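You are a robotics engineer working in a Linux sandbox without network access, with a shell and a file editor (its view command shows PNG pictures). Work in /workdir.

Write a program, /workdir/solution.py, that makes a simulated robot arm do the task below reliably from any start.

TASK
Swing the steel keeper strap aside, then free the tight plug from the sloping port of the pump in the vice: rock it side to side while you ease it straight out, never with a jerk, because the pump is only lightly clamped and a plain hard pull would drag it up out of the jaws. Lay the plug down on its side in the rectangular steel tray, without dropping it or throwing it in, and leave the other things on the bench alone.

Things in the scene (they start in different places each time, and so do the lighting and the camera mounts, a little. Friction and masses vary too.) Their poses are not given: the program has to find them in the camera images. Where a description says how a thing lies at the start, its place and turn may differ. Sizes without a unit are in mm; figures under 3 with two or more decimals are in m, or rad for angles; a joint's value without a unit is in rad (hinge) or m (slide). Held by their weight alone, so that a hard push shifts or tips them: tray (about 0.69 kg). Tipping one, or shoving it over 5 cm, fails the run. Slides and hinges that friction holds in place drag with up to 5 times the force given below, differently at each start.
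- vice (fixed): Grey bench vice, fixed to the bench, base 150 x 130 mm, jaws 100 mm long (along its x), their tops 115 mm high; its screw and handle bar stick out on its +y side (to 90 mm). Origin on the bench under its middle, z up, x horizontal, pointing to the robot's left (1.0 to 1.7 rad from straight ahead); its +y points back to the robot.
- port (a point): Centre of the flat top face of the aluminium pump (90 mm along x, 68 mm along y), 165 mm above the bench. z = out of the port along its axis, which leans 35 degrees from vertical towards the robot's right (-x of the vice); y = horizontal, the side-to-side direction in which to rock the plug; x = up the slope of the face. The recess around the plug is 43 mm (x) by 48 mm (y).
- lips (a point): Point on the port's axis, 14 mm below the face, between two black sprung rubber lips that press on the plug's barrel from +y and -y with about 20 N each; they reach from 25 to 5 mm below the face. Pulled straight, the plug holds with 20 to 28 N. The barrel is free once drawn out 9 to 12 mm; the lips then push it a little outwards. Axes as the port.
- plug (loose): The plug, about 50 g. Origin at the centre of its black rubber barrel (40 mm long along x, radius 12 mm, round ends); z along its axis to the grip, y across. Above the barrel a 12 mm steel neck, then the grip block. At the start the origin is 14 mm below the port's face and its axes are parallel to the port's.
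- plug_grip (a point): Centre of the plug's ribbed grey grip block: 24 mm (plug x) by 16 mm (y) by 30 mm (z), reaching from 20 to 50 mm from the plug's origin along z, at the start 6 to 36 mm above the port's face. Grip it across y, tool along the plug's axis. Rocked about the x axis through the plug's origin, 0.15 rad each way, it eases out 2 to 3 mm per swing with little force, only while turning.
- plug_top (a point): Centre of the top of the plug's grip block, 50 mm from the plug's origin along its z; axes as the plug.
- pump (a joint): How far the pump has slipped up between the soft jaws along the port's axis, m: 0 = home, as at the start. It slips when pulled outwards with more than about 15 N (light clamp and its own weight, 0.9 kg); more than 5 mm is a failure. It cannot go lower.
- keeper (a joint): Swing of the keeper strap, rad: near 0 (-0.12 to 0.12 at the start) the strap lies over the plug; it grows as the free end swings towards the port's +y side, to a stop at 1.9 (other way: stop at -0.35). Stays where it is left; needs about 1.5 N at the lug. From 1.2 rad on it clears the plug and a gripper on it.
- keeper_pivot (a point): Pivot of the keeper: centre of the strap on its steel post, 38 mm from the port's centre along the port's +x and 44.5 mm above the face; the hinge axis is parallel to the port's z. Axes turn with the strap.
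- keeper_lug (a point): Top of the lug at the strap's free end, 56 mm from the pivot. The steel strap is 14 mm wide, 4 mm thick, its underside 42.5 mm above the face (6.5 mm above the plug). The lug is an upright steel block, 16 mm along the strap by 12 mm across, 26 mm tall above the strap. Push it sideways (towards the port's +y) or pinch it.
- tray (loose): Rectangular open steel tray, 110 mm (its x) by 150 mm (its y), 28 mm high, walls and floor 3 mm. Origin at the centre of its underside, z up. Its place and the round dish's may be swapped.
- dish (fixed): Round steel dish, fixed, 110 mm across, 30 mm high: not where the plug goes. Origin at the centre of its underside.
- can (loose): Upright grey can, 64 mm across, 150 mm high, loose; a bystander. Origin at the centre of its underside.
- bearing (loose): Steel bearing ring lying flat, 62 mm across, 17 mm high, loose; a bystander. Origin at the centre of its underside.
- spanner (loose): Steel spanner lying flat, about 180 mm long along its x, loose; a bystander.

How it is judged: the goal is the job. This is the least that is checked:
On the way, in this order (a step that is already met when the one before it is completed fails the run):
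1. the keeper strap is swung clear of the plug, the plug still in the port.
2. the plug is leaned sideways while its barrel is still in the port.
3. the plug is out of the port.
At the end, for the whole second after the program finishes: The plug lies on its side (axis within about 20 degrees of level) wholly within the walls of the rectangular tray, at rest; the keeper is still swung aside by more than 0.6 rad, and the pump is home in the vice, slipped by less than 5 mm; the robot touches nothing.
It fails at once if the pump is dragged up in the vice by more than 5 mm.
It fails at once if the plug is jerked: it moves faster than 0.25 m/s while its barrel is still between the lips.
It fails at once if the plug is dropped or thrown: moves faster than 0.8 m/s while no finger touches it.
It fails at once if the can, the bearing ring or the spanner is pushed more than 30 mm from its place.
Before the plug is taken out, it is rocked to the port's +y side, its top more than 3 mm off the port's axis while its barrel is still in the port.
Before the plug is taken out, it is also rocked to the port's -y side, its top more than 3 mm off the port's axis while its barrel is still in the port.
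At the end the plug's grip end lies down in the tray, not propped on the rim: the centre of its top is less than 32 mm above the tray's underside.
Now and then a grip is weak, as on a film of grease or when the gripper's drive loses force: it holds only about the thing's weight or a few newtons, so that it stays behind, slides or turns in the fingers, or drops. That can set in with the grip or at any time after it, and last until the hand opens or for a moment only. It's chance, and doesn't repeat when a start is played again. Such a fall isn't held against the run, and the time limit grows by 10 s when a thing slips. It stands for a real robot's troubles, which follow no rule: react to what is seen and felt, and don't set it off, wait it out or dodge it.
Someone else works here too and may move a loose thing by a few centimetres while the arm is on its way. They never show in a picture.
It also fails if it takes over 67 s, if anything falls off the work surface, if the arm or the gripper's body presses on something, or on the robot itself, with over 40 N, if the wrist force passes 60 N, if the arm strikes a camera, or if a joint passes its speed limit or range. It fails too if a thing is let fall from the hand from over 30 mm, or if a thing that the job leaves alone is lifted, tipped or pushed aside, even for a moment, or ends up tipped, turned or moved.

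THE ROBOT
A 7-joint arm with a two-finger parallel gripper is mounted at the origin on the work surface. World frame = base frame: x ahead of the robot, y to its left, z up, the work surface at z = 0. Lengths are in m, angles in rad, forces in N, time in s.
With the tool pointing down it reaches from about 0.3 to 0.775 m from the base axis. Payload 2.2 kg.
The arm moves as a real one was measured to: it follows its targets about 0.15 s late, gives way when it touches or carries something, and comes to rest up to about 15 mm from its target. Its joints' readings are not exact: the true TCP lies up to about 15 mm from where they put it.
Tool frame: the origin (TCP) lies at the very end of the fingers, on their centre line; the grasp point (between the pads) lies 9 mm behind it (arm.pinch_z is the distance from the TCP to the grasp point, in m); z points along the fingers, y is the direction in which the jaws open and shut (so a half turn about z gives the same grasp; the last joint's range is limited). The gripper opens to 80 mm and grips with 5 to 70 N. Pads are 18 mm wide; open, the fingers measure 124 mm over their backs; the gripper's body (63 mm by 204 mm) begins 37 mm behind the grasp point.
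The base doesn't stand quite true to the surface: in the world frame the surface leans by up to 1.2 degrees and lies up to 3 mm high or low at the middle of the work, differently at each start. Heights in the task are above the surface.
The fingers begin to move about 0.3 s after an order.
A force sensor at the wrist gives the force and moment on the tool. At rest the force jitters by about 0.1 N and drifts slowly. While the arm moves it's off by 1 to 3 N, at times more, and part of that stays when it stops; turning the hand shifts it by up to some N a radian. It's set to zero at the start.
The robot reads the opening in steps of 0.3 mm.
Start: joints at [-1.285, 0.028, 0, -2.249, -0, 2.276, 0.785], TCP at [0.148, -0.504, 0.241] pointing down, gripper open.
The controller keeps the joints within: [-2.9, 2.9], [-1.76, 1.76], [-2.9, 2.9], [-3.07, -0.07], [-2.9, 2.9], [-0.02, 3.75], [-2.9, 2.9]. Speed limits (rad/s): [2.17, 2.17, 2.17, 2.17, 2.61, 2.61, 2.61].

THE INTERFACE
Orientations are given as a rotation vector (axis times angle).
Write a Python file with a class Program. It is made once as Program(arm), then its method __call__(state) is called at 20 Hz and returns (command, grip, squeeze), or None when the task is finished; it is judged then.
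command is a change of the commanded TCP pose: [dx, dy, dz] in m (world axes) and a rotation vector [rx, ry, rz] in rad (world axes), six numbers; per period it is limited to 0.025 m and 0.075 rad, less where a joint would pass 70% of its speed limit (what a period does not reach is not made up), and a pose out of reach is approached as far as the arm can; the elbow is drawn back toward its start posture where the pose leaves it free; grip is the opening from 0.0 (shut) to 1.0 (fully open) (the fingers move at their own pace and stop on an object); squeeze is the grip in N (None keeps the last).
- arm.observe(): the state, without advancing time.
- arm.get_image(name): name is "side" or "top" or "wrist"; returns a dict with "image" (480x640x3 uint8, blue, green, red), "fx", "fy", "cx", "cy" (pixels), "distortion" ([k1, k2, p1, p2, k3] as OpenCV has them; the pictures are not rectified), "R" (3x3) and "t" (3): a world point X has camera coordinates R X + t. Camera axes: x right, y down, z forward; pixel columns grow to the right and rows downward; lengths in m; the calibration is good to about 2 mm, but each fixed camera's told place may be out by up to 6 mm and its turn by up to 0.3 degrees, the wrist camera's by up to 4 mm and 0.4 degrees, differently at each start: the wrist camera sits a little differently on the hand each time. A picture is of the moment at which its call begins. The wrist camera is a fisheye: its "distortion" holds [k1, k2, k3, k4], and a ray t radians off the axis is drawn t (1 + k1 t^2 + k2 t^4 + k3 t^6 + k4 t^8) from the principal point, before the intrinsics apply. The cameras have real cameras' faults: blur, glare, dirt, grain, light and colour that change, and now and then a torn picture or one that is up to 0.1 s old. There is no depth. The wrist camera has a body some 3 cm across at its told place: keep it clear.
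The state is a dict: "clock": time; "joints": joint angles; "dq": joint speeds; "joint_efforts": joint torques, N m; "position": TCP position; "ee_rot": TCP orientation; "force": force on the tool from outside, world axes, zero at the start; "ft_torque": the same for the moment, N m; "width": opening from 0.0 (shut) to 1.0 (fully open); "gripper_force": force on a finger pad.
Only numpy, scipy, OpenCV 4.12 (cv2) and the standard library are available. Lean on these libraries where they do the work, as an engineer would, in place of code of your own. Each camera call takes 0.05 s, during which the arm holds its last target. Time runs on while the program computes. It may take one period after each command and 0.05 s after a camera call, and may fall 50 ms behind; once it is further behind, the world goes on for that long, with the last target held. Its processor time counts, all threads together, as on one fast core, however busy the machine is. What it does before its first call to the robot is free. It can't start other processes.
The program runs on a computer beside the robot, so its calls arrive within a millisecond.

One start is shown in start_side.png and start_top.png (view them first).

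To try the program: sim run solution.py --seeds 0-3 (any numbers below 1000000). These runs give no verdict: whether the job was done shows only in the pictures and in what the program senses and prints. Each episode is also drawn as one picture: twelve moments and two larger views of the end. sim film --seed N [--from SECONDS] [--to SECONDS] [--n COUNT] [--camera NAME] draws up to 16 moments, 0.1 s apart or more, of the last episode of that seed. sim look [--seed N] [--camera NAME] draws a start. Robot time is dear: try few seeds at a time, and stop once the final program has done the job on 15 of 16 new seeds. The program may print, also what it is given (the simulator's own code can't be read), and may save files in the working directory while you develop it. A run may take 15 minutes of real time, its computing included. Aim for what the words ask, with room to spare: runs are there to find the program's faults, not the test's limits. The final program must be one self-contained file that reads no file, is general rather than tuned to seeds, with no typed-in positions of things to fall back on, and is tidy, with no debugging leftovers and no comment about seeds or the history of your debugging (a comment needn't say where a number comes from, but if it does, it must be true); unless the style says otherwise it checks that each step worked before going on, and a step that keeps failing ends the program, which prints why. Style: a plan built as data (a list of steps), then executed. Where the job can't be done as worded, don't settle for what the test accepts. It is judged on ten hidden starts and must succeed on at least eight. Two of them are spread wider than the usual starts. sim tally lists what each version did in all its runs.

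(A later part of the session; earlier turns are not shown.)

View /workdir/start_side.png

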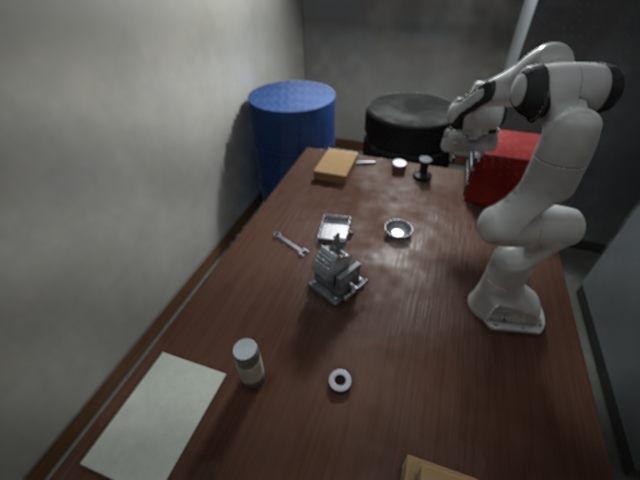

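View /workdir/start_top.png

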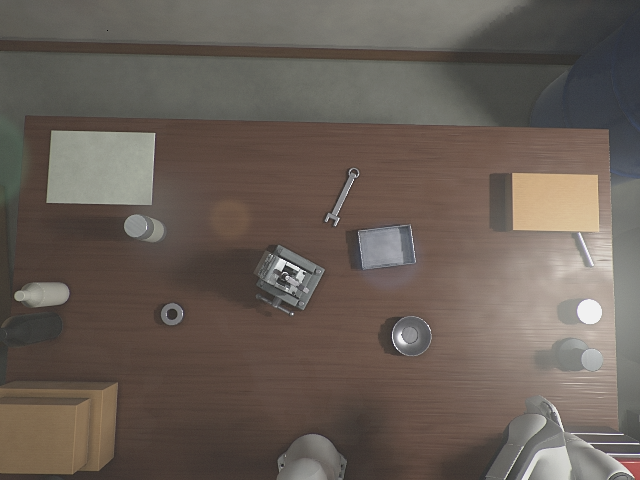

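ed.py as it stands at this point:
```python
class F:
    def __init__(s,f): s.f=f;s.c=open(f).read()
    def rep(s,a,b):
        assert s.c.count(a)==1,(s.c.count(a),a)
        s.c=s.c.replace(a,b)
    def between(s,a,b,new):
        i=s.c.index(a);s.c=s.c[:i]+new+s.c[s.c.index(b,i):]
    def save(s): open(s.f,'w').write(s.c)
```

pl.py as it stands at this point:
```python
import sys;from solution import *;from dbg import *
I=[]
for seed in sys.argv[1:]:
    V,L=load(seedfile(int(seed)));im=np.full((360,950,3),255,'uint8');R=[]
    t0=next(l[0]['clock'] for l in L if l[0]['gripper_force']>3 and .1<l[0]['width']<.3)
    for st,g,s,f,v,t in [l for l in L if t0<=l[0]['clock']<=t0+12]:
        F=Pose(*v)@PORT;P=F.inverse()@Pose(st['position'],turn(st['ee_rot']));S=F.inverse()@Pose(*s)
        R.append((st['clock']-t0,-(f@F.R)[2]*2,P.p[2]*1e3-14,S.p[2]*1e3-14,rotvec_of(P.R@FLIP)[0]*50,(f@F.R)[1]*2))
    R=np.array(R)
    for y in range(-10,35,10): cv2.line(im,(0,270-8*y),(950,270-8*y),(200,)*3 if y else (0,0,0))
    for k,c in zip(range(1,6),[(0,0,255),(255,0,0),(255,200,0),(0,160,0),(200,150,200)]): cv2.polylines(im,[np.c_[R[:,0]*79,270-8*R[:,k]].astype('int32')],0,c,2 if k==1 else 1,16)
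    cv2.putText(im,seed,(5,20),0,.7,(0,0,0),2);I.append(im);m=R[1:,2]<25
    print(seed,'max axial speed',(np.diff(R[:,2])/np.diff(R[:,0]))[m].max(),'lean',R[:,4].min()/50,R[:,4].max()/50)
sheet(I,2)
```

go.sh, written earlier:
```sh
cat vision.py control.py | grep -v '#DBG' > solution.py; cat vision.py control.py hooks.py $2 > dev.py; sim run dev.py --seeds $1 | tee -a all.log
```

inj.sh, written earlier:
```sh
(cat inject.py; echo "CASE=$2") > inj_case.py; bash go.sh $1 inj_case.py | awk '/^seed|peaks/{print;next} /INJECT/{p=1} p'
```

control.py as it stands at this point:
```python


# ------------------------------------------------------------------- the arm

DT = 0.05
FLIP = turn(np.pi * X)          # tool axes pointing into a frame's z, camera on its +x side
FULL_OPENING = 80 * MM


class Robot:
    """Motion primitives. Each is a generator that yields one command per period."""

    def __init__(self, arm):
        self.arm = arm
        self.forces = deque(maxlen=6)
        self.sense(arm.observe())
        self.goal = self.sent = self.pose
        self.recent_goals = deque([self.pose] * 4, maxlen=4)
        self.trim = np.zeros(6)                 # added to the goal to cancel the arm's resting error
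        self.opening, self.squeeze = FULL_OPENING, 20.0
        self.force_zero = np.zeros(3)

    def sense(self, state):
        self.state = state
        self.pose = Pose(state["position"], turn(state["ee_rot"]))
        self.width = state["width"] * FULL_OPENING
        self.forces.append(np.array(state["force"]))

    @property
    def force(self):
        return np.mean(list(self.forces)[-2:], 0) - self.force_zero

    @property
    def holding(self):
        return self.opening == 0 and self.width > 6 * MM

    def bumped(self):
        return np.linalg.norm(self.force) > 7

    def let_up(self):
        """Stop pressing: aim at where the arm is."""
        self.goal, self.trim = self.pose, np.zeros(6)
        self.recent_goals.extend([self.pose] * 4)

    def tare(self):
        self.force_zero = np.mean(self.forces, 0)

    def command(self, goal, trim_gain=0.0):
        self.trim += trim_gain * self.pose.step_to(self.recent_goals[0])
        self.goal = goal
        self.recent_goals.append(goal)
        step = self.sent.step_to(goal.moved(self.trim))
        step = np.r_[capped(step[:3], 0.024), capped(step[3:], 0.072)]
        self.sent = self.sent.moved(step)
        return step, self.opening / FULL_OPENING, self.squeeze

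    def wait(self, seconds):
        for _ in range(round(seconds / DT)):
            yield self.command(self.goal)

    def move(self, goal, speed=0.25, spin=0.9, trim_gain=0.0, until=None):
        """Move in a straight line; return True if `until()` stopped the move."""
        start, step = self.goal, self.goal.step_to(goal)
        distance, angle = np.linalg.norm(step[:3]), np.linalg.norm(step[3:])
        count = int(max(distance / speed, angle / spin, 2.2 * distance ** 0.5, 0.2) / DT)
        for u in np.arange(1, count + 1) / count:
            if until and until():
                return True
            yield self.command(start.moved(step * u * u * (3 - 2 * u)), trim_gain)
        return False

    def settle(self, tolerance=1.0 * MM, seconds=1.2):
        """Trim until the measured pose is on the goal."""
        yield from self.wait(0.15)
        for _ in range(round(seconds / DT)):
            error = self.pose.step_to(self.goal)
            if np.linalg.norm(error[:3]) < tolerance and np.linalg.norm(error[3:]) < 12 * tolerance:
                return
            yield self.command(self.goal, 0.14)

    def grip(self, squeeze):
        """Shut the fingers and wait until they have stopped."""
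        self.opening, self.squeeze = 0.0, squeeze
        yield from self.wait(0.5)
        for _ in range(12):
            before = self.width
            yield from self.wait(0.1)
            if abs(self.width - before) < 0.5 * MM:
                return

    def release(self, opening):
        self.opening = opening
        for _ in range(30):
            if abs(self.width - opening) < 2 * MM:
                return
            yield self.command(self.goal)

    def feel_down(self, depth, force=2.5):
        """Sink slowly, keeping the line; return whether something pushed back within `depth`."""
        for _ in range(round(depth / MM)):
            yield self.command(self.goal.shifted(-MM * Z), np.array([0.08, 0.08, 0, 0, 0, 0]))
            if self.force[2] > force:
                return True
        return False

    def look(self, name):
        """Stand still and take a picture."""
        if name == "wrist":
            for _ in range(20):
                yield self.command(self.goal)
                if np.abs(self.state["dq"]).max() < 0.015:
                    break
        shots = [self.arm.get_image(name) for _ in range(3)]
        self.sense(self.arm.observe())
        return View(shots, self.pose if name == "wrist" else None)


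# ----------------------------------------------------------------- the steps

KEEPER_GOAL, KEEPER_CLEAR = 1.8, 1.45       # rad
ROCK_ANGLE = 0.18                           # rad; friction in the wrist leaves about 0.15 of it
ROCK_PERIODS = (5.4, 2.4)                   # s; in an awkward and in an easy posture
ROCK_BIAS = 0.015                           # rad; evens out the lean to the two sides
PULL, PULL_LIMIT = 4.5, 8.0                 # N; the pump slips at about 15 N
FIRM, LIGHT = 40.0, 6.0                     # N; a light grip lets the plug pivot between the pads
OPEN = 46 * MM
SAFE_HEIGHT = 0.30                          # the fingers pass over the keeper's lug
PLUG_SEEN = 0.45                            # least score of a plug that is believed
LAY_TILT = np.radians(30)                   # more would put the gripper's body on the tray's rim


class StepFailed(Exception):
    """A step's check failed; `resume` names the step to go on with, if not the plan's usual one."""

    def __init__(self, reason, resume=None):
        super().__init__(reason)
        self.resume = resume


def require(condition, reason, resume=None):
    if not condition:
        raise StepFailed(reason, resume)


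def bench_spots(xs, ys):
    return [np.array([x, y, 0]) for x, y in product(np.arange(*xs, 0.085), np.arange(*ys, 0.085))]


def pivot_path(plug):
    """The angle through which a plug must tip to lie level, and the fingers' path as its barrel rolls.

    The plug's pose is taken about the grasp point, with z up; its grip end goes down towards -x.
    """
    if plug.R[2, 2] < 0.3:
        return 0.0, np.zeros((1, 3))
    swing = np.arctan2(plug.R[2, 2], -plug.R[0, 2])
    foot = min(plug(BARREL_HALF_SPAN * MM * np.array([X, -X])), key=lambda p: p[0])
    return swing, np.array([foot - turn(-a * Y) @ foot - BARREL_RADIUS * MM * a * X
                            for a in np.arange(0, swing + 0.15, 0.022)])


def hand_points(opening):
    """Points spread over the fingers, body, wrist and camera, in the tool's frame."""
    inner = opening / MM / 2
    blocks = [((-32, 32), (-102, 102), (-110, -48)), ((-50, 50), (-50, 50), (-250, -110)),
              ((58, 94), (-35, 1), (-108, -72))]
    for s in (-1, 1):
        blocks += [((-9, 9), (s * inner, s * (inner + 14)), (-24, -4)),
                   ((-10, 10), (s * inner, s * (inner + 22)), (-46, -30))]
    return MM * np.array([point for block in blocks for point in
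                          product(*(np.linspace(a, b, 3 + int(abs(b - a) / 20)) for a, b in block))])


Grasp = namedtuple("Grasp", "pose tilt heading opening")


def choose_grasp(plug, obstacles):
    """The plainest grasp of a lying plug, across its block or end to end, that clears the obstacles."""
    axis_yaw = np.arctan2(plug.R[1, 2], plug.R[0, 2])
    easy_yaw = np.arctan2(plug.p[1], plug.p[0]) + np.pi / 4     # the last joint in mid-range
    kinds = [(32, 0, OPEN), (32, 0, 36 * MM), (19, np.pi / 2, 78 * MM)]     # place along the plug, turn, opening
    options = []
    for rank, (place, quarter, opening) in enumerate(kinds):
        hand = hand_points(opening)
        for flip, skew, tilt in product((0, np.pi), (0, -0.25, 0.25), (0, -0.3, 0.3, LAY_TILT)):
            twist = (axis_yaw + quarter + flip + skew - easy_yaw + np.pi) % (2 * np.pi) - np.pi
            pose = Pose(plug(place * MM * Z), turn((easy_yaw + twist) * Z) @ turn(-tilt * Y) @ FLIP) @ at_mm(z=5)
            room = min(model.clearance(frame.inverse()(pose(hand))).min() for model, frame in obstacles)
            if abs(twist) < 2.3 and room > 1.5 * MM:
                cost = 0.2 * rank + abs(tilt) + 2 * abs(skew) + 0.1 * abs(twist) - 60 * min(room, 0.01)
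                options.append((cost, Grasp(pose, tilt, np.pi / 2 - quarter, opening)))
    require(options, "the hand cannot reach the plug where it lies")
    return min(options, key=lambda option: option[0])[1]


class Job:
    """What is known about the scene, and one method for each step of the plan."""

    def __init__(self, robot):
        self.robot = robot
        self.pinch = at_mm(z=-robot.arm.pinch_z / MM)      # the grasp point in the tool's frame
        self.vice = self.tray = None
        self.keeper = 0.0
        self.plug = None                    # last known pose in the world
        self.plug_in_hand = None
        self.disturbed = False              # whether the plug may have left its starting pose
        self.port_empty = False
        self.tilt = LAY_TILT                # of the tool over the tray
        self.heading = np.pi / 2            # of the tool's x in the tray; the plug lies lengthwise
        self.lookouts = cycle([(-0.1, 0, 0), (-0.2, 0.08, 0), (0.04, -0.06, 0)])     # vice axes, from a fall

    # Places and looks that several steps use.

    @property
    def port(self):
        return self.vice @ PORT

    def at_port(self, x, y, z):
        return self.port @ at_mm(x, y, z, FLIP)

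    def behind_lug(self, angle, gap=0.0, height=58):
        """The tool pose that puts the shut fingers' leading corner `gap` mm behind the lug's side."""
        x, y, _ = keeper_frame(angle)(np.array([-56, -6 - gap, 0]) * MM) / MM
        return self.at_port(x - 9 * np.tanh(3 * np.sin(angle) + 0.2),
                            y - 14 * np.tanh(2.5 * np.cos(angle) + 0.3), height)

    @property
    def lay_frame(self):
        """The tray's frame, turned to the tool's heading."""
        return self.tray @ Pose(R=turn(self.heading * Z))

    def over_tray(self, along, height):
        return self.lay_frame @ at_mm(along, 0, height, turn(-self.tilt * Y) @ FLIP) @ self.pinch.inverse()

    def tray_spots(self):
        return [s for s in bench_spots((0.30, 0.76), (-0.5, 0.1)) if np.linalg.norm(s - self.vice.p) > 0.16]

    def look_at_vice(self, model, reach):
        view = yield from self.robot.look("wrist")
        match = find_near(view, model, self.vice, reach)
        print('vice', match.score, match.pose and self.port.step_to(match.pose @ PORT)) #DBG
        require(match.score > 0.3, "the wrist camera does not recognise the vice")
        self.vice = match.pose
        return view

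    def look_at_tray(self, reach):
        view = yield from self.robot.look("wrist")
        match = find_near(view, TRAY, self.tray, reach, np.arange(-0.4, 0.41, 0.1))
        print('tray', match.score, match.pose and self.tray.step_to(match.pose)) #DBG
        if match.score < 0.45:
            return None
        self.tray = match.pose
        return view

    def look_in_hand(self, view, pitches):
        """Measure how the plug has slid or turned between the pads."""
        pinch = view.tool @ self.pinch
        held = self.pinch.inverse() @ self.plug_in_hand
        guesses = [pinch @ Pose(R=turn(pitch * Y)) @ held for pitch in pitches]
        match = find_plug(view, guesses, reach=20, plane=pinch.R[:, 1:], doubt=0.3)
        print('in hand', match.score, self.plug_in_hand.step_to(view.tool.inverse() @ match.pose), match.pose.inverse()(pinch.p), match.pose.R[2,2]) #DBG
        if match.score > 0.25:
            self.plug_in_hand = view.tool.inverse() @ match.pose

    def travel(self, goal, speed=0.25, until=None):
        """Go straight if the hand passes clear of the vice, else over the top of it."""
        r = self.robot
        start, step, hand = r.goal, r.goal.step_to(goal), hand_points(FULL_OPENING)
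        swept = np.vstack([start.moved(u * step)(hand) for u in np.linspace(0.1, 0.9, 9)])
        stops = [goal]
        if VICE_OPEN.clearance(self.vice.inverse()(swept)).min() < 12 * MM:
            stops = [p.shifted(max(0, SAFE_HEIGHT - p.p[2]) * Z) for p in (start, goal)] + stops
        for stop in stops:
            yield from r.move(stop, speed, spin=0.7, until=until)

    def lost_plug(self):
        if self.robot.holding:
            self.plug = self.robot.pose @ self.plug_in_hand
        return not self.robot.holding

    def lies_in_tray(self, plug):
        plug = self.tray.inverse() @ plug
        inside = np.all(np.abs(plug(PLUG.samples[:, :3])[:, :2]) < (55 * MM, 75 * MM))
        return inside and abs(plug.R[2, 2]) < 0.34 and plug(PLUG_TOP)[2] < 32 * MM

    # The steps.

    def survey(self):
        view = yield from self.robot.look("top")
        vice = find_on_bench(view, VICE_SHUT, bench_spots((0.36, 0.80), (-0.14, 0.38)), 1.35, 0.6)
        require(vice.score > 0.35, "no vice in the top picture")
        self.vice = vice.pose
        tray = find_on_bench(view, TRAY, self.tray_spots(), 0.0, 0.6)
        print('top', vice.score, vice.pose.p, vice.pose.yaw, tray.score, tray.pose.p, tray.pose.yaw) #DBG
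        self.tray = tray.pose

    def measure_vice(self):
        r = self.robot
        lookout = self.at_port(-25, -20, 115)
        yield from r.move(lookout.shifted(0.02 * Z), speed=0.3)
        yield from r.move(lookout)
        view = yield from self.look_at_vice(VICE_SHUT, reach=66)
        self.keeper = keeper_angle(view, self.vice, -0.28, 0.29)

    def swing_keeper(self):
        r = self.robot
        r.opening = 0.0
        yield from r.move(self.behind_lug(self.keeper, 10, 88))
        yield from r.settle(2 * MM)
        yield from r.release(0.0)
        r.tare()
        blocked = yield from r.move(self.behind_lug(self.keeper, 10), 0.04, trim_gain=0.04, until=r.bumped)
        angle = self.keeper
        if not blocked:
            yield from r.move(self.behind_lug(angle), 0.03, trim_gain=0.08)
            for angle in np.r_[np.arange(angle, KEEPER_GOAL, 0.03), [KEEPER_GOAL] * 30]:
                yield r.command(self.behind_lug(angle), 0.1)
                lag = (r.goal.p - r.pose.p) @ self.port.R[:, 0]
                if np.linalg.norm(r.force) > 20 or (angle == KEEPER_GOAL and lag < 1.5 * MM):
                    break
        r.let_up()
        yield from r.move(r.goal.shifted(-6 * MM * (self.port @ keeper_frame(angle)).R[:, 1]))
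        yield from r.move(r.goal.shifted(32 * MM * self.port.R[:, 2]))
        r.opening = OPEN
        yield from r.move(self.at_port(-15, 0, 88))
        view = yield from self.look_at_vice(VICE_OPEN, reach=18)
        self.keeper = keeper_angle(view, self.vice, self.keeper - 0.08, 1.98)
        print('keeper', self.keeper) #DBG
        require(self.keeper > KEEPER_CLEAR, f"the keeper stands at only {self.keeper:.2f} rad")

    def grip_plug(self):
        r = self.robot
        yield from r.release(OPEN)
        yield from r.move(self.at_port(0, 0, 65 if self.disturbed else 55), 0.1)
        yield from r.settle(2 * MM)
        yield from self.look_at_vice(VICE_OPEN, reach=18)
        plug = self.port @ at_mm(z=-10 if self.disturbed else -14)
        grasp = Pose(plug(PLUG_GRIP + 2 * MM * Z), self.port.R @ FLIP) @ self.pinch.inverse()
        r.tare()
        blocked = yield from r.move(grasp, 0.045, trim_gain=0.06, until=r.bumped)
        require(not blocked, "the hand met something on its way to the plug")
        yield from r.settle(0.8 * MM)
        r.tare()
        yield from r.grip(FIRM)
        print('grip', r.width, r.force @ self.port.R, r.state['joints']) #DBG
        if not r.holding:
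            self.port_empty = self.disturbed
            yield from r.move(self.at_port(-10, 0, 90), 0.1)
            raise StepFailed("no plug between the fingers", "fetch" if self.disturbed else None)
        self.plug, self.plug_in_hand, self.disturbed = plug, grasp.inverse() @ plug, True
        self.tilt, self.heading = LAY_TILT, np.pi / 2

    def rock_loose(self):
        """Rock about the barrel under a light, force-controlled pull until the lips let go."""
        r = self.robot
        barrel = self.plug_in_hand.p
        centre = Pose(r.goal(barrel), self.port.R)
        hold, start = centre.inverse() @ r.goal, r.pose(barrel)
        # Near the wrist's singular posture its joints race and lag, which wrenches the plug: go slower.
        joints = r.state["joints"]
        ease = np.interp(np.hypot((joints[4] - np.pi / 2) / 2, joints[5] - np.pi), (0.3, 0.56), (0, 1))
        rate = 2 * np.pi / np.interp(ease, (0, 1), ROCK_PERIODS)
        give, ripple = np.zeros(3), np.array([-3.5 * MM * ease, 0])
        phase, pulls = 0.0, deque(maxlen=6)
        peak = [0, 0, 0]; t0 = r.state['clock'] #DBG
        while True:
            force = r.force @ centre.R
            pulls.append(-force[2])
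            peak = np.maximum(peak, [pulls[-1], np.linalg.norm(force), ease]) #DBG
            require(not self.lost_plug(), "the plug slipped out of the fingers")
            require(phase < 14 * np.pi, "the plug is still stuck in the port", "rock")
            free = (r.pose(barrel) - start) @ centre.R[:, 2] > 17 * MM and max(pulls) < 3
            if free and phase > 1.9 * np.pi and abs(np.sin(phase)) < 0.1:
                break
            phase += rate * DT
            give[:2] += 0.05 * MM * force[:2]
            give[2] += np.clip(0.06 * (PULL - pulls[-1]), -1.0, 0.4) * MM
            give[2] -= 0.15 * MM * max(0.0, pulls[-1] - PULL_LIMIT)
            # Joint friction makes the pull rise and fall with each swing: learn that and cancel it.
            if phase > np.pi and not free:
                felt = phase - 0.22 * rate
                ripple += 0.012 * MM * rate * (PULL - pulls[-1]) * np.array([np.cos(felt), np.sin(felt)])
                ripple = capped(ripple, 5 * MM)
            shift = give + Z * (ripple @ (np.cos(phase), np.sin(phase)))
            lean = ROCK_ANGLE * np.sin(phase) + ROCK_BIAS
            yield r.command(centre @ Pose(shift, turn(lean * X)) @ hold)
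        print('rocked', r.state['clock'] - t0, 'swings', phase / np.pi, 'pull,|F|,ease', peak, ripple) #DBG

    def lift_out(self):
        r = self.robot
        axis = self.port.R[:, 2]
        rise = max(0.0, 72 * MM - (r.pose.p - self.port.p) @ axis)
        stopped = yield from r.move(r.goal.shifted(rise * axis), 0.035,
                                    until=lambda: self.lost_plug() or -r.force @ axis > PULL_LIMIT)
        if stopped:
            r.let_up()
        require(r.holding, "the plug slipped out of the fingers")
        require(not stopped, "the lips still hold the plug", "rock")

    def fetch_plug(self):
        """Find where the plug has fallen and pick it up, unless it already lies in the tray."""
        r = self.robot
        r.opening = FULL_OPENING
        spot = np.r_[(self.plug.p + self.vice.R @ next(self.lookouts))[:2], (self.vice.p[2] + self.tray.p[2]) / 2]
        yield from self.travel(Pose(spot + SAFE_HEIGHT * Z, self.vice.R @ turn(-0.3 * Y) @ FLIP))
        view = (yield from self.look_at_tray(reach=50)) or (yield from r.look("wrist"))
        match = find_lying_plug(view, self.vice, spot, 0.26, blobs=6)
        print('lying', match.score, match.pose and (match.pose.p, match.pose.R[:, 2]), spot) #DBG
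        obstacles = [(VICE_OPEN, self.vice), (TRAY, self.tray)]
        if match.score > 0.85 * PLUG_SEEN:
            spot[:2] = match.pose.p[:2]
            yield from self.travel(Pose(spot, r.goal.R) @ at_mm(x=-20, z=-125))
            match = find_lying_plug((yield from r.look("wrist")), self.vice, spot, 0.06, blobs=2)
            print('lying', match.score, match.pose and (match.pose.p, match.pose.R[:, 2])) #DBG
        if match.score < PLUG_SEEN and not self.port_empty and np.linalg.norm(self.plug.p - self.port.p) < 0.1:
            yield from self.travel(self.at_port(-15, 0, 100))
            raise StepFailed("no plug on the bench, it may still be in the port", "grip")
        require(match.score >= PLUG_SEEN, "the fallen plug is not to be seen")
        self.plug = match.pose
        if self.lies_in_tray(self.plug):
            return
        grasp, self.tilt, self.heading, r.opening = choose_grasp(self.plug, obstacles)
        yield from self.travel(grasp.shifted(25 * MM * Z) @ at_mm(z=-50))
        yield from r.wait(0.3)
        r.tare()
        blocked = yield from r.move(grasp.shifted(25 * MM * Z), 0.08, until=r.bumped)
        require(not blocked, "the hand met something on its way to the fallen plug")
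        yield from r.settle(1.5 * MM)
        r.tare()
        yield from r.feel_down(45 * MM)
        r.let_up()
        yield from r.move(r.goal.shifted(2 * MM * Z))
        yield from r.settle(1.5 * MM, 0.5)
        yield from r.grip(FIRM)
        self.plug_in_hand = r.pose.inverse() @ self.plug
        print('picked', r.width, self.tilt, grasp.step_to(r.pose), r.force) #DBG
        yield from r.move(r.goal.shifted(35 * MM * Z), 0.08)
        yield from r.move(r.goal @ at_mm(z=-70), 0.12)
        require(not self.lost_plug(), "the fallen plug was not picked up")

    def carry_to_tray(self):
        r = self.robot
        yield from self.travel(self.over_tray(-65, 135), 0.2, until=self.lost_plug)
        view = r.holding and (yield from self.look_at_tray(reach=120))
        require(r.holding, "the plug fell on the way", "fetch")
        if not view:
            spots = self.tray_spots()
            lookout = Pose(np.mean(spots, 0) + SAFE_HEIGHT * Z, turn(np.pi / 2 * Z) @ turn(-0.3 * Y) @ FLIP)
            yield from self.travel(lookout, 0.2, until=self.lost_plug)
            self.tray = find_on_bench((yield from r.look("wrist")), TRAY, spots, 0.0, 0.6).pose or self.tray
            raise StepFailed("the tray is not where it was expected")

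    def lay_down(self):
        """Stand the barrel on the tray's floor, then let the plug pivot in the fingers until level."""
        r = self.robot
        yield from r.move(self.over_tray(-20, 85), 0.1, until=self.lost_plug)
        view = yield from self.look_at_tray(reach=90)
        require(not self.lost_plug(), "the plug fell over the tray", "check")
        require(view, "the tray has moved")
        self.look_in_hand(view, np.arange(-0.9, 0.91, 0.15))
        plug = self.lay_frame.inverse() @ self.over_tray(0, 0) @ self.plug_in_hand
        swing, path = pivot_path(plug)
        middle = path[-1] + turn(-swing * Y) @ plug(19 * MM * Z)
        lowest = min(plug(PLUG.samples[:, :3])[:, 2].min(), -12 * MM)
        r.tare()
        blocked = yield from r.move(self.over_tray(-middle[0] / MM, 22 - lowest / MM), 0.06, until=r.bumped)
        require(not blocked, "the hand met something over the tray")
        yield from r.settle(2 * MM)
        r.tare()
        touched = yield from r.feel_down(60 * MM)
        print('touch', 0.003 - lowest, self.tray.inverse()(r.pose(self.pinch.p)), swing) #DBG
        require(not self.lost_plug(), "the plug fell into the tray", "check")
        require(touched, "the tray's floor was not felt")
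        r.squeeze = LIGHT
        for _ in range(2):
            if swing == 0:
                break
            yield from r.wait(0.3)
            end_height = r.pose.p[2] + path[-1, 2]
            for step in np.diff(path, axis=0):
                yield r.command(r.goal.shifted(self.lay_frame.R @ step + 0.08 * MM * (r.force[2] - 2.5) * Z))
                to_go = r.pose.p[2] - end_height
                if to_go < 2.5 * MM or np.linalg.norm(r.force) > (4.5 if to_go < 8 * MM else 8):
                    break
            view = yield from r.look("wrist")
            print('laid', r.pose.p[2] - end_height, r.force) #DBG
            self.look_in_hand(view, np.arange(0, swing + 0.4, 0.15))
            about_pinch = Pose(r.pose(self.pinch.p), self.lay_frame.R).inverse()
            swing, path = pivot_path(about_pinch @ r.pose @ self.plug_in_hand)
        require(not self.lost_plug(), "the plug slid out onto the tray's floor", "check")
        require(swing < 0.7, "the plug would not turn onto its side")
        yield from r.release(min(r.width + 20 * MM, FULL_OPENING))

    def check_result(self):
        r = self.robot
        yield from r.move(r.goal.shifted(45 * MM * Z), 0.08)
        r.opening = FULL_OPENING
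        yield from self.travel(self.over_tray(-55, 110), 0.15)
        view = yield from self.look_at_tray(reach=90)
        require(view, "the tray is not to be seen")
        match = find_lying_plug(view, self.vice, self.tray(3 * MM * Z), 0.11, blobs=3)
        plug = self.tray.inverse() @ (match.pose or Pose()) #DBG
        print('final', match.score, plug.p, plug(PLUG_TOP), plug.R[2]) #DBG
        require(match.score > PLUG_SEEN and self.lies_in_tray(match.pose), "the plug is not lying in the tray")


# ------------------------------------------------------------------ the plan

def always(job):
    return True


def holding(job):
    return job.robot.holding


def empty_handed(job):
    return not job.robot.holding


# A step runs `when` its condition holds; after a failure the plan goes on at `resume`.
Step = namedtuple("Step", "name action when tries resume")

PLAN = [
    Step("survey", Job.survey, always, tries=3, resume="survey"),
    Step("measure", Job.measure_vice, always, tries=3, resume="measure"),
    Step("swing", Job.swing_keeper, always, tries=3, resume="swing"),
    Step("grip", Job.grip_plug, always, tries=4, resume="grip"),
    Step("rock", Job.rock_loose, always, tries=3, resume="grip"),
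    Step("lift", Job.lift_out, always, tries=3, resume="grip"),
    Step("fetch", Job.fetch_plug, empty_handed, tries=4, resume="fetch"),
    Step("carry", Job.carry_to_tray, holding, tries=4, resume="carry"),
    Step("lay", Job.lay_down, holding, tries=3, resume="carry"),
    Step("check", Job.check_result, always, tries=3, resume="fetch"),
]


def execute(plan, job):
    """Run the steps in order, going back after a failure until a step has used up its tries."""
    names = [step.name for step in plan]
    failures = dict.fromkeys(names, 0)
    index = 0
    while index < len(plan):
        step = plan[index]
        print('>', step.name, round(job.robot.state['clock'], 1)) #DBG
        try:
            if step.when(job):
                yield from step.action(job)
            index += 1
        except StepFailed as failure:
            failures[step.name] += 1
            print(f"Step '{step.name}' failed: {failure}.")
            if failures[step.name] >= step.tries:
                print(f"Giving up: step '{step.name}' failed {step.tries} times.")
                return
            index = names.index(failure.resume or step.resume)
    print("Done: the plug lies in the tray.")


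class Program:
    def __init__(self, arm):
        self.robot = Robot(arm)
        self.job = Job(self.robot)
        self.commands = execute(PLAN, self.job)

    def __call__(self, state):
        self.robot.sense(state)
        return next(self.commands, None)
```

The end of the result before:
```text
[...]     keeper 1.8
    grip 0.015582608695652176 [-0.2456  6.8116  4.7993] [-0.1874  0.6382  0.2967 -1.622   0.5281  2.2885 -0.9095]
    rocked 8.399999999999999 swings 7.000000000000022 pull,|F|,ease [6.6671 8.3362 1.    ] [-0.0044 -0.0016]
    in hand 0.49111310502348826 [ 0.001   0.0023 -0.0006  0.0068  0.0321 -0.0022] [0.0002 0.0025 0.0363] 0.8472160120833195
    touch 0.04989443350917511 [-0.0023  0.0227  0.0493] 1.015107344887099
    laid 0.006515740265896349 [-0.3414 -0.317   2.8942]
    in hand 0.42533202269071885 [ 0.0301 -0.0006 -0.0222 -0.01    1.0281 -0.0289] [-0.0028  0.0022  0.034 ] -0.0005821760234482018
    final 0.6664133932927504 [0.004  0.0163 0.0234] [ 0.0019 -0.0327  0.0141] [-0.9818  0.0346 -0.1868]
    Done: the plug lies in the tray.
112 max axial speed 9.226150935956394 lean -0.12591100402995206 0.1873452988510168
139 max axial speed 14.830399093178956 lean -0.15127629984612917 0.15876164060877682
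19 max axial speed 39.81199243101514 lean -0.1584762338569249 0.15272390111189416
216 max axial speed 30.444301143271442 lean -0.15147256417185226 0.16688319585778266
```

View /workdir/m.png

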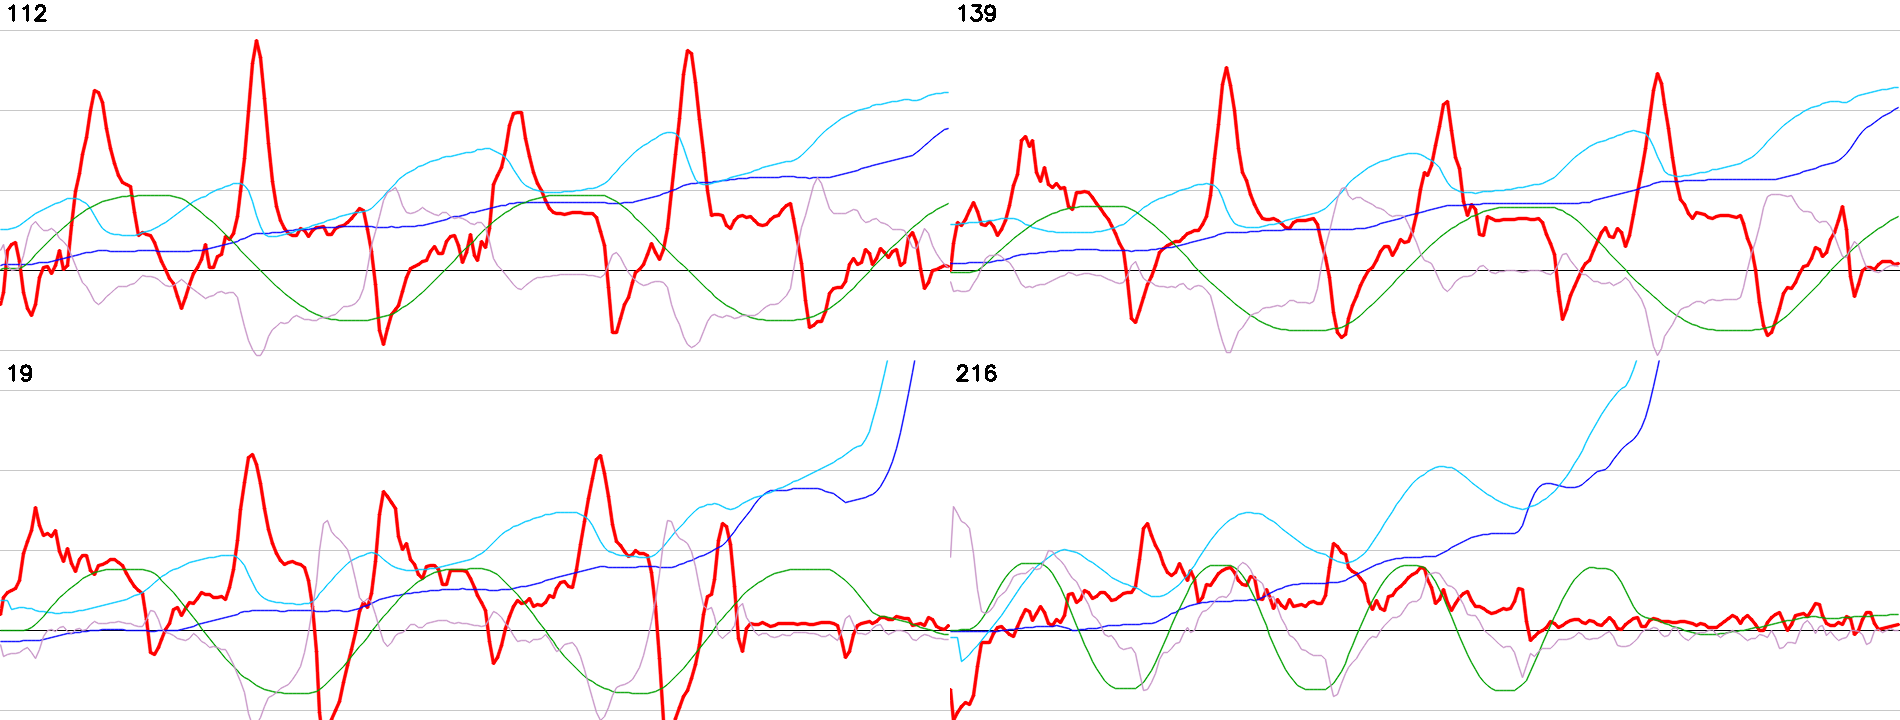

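```bash
cd /workdir; python3 - <<'E'
from ed import F
c=F('control.py')
c.rep('(5.4, 2.4)','(4.4, 2.4)')
c.between('PULL, PULL_LIMIT =','FIRM, LIGHT','''PULLS = (2.0, 4.5)                          # N; likewise
PULL_LIMIT = 8.0                            # N; the pump slips at about 15 N
''')
c.rep('''        # Near the wrist's singular posture its joints race and lag, which wrenches the plug: go slower.
''','''        # Near the wrist's singular posture, joint friction tugs at the plug: go slower and pull less.
''')
c.rep('''        give, ripple = np''','''        pull = np.interp(ease, (0, 1), PULLS)
        give, ripple = np''')
c.between('            give[2] += np.clip','            # Joint friction makes','''            give[2] += np.clip(0.06 * (pull - pulls[-1]), -1.0, 0.1 + 0.3 * ease) * MM
            give[2] -= 0.12 * MM * max(0.0, pulls[-1] - pull - 3.5)
''')
c.rep('0.012 * MM * rate * (PULL - pulls[-1])','0.03 * MM * ease * (pull - pulls[-1])')
c.save()
E
for s in 19 112 139; do bash go.sh $s | grep -v '^    \(>\|LOG\|tray\|vice\|in hand\|touch\|top\)\|drawn\|1 run'; done; python3 pl.py 112 139 19; bash inj.sh 18 "('carry',0.9,.4)"; bash inj.sh 20 "('lift',0.1,.4)"
```

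```text
seed 19: ran (55.55 s, 2.8 s of it while the program computed)
  peaks (forces smoothed over 0.04 s; joint_speed as a share of its limit): {'wrist_N': 12.42, 'joint_speed': 0.47}
  printed:
    keeper 1.8
    grip 0.015582608695652176 [ 0.153  -1.6383 -2.7193] [ 0.2987  0.1959  0.088  -2.3034  1.2603  2.7839 -1.0058]
    rocked 20.35 swings 10.976090673608029 pull,|F|,ease [10.5816 12.4179  0.346 ] [-0.0006  0.0001]
    laid 0.00038070425139530815 [-0.4359 -0.0287  2.0863]
    final 0.6602021029468376 [-0.0015  0.0173  0.0238] [-0.0008 -0.0321  0.016 ] [-0.9878 -0.0025 -0.1558]
    Done: the plug lies in the tray.
seed 112: stopped at 67.00 s: out of time (67.0 s, 1.67 s of it while the program computed)
  peaks (forces smoothed over 0.04 s; joint_speed as a share of its limit): {'wrist_N': 10.47, 'joint_speed': 0.47}
  printed:
    keeper 1.8
    grip 0.015582608695652176 [ 0.6577 -0.1696 -1.5335] [ 0.7308 -0.0456 -0.1118 -2.6193  1.6446  2.9312 -1.1913]
    Step 'rock' failed: the plug is still stuck in the port.
seed 139: stopped at 67.00 s: out of time (67.0 s, 1.69 s of it while the program computed)
  peaks (forces smoothed over 0.04 s; joint_speed as a share of its limit): {'wrist_N': 11.52, 'joint_speed': 0.49}
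  printed:
    keeper 1.7599999999999998
    grip 0.015582608695652176 [ 0.8834 -1.5253 -2.9353] [ 0.7168 -0.0617 -0.1615 -2.6139  1.4419  2.8749 -1.0598]
    Step 'rock' failed: the plug is still stuck in the port.
112 max axial speed 5.19053775407581 lean -0.12828126671956927 0.18610429032420728
139 max axial speed 3.8150025331772666 lean -0.15460986511084732 0.15712011781309201
19 max axial speed 5.518349318158393 lean -0.15964323148200263 0.15135353153901132
seed 18: ran (40.65 s, 5.3 s of it while the program computed)
  peaks (forces smoothed over 0.04 s; joint_speed as a share of its limit): {'wrist_N': 9.7, 'joint_speed': 0.37}
    INJECT ('carry', 0.9, 0.4) 26.7333 [ 0.5841 -0.0573  0.2009]
    Step 'carry' failed: the plug fell on the way.
    > fetch 27.7
    tray 0.8680989041578117 [-0.0091 -0.0165  0.0052 -0.0042  0.0049 -0.0376]
    lying 0.26052292196627946 (array([ 0.6085, -0.2962,  0.0227]), array([-0.0113,  0.9856, -0.169 ])) [ 0.5119 -0.3848  0.0029]
    Step 'fetch' failed: the fallen plug is not to be seen.
    > fetch 29.8
    tray 0.8365449075652128 [-0.0002 -0.0004 -0.0022 -0.0039 -0.0022  0.0009]
    lying 0.19169228612533756 (array([ 0.5162, -0.3928,  0.0254]), array([ 0.9731,  0.1701, -0.1553])) [ 0.3921 -0.43    0.0055]
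    Step 'fetch' failed: the fallen plug is not to be seen.
    > fetch 31.9
    tray 0.7609436862496842 [-0.0028  0.0018 -0.0031  0.0006  0.0055  0.0049]
    lying 0.44659561966253825 (array([ 0.6021, -0.2284,  0.0347]), array([ 0.2289, -0.9592, -0.1657])) [ 0.6349 -0.2949  0.0044]
    lying 0.39292656136292725 (array([ 0.6055, -0.2279,  0.0255]), array([ 0.1396, -0.9851, -0.1008]))
    Step 'fetch' failed: the fallen plug is not to be seen.
    > fetch 36.7
    tray 0.8654808269673444 [ 0.0029 -0.0014  0.0055 -0.0035  0.0041 -0.0073]
    lying 0.36590916125686646 (array([ 0.6099, -0.2218,  0.0149]), array([ 0.0873, -0.9904, -0.107 ])) [ 0.5119 -0.3848  0.0028]
    Step 'fetch' failed: the fallen plug is not to be seen.
    Giving up: step 'fetch' failed 4 times.
seed 18 drawn, picture: /workdir/pics/film_37_18.png
1 run
seed 20: ran (54.59 s, 5.09 s of it while the program computed)
  peaks (forces smoothed over 0.04 s; joint_speed as a share of its limit): {'wrist_N': 8.79, 'joint_speed': 0.54}
    INJECT ('lift', 0.1, 0.4) 23.875 [0.5484 0.1569 0.1961]
    > fetch 24.8
    > carry 24.8
    Step 'carry' failed: the plug fell on the way.
    > fetch 24.9
    tray 0.0 [ 0.0017 -0.0282  0.      0.     -0.     -0.    ]
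    lying 0.3261630088035904 (array([ 0.5549, -0.1183,  0.0217]), array([-0.4006, -0.9105, -0.1026])) [0.5298 0.055  0.0013]
    Step 'fetch' failed: no plug on the bench, it may still be in the port.
    > grip 27.6
    vice 0.7956576793503737 [-0.0002 -0.0003  0.0001  0.0006 -0.0005  0.0003]
    grip 0.00031801242236024845 [ 0.0593  0.028  -0.0961] [ 0.0735  0.2093  0.1343 -2.2483  0.9393  2.5106 -1.1319]
    Step 'grip' failed: no plug between the fingers.
    > fetch 33.6
    tray 0.9019686360888054 [-0.0069  0.0051  0.0176 -0.0001  0.0018 -0.0074]
    lying 0.43294232337951255 (array([ 0.5599, -0.125 ,  0.0051]), array([-0.4907, -0.8684, -0.0709])) [ 0.4299 -0.0251  0.0014]
    lying 0.511684854941835 (array([ 0.5596, -0.1166,  0.013 ]), array([-0.5029, -0.8636, -0.0354]))
    picked 0.025759006211180126 0 [-0.      0.0002  0.0024  0.005  -0.0025  0.0111] [-0.0559  0.1554  0.3808]
    > carry 44.4
    tray 0.6781289639103004 [ 0.009  -0.0051 -0.0094 -0.0078 -0.001  -0.0036]
    > lay 45.8
    tray 0.6571399851544921 [ 0.0008  0.0019  0.001  -0.0046  0.0021 -0.0007]
    in hand 0.5101503976188884 [ 0.0013  0.002  -0.0011  0.0159 -0.0533 -0.0095] [-0.0021  0.0034  0.0337] 0.01996639466273246
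    touch 0.0192352936439936 [ 0.0002 -0.0132  0.0127] 0.0
    > check 51.1
    tray 0.6954184237598121 [ 0.0074 -0.0024  0.0013  0.0046  0.0042  0.0095]
    final 0.8147644641976336 [0.0063 0.0205 0.0137] [-0.0003 -0.0289  0.0093] [ 0.0098  0.9961 -0.0881]
    Done: the plug lies in the tray.
seed 20 drawn, picture: /workdir/pics/film_38_20.png
1 run
```

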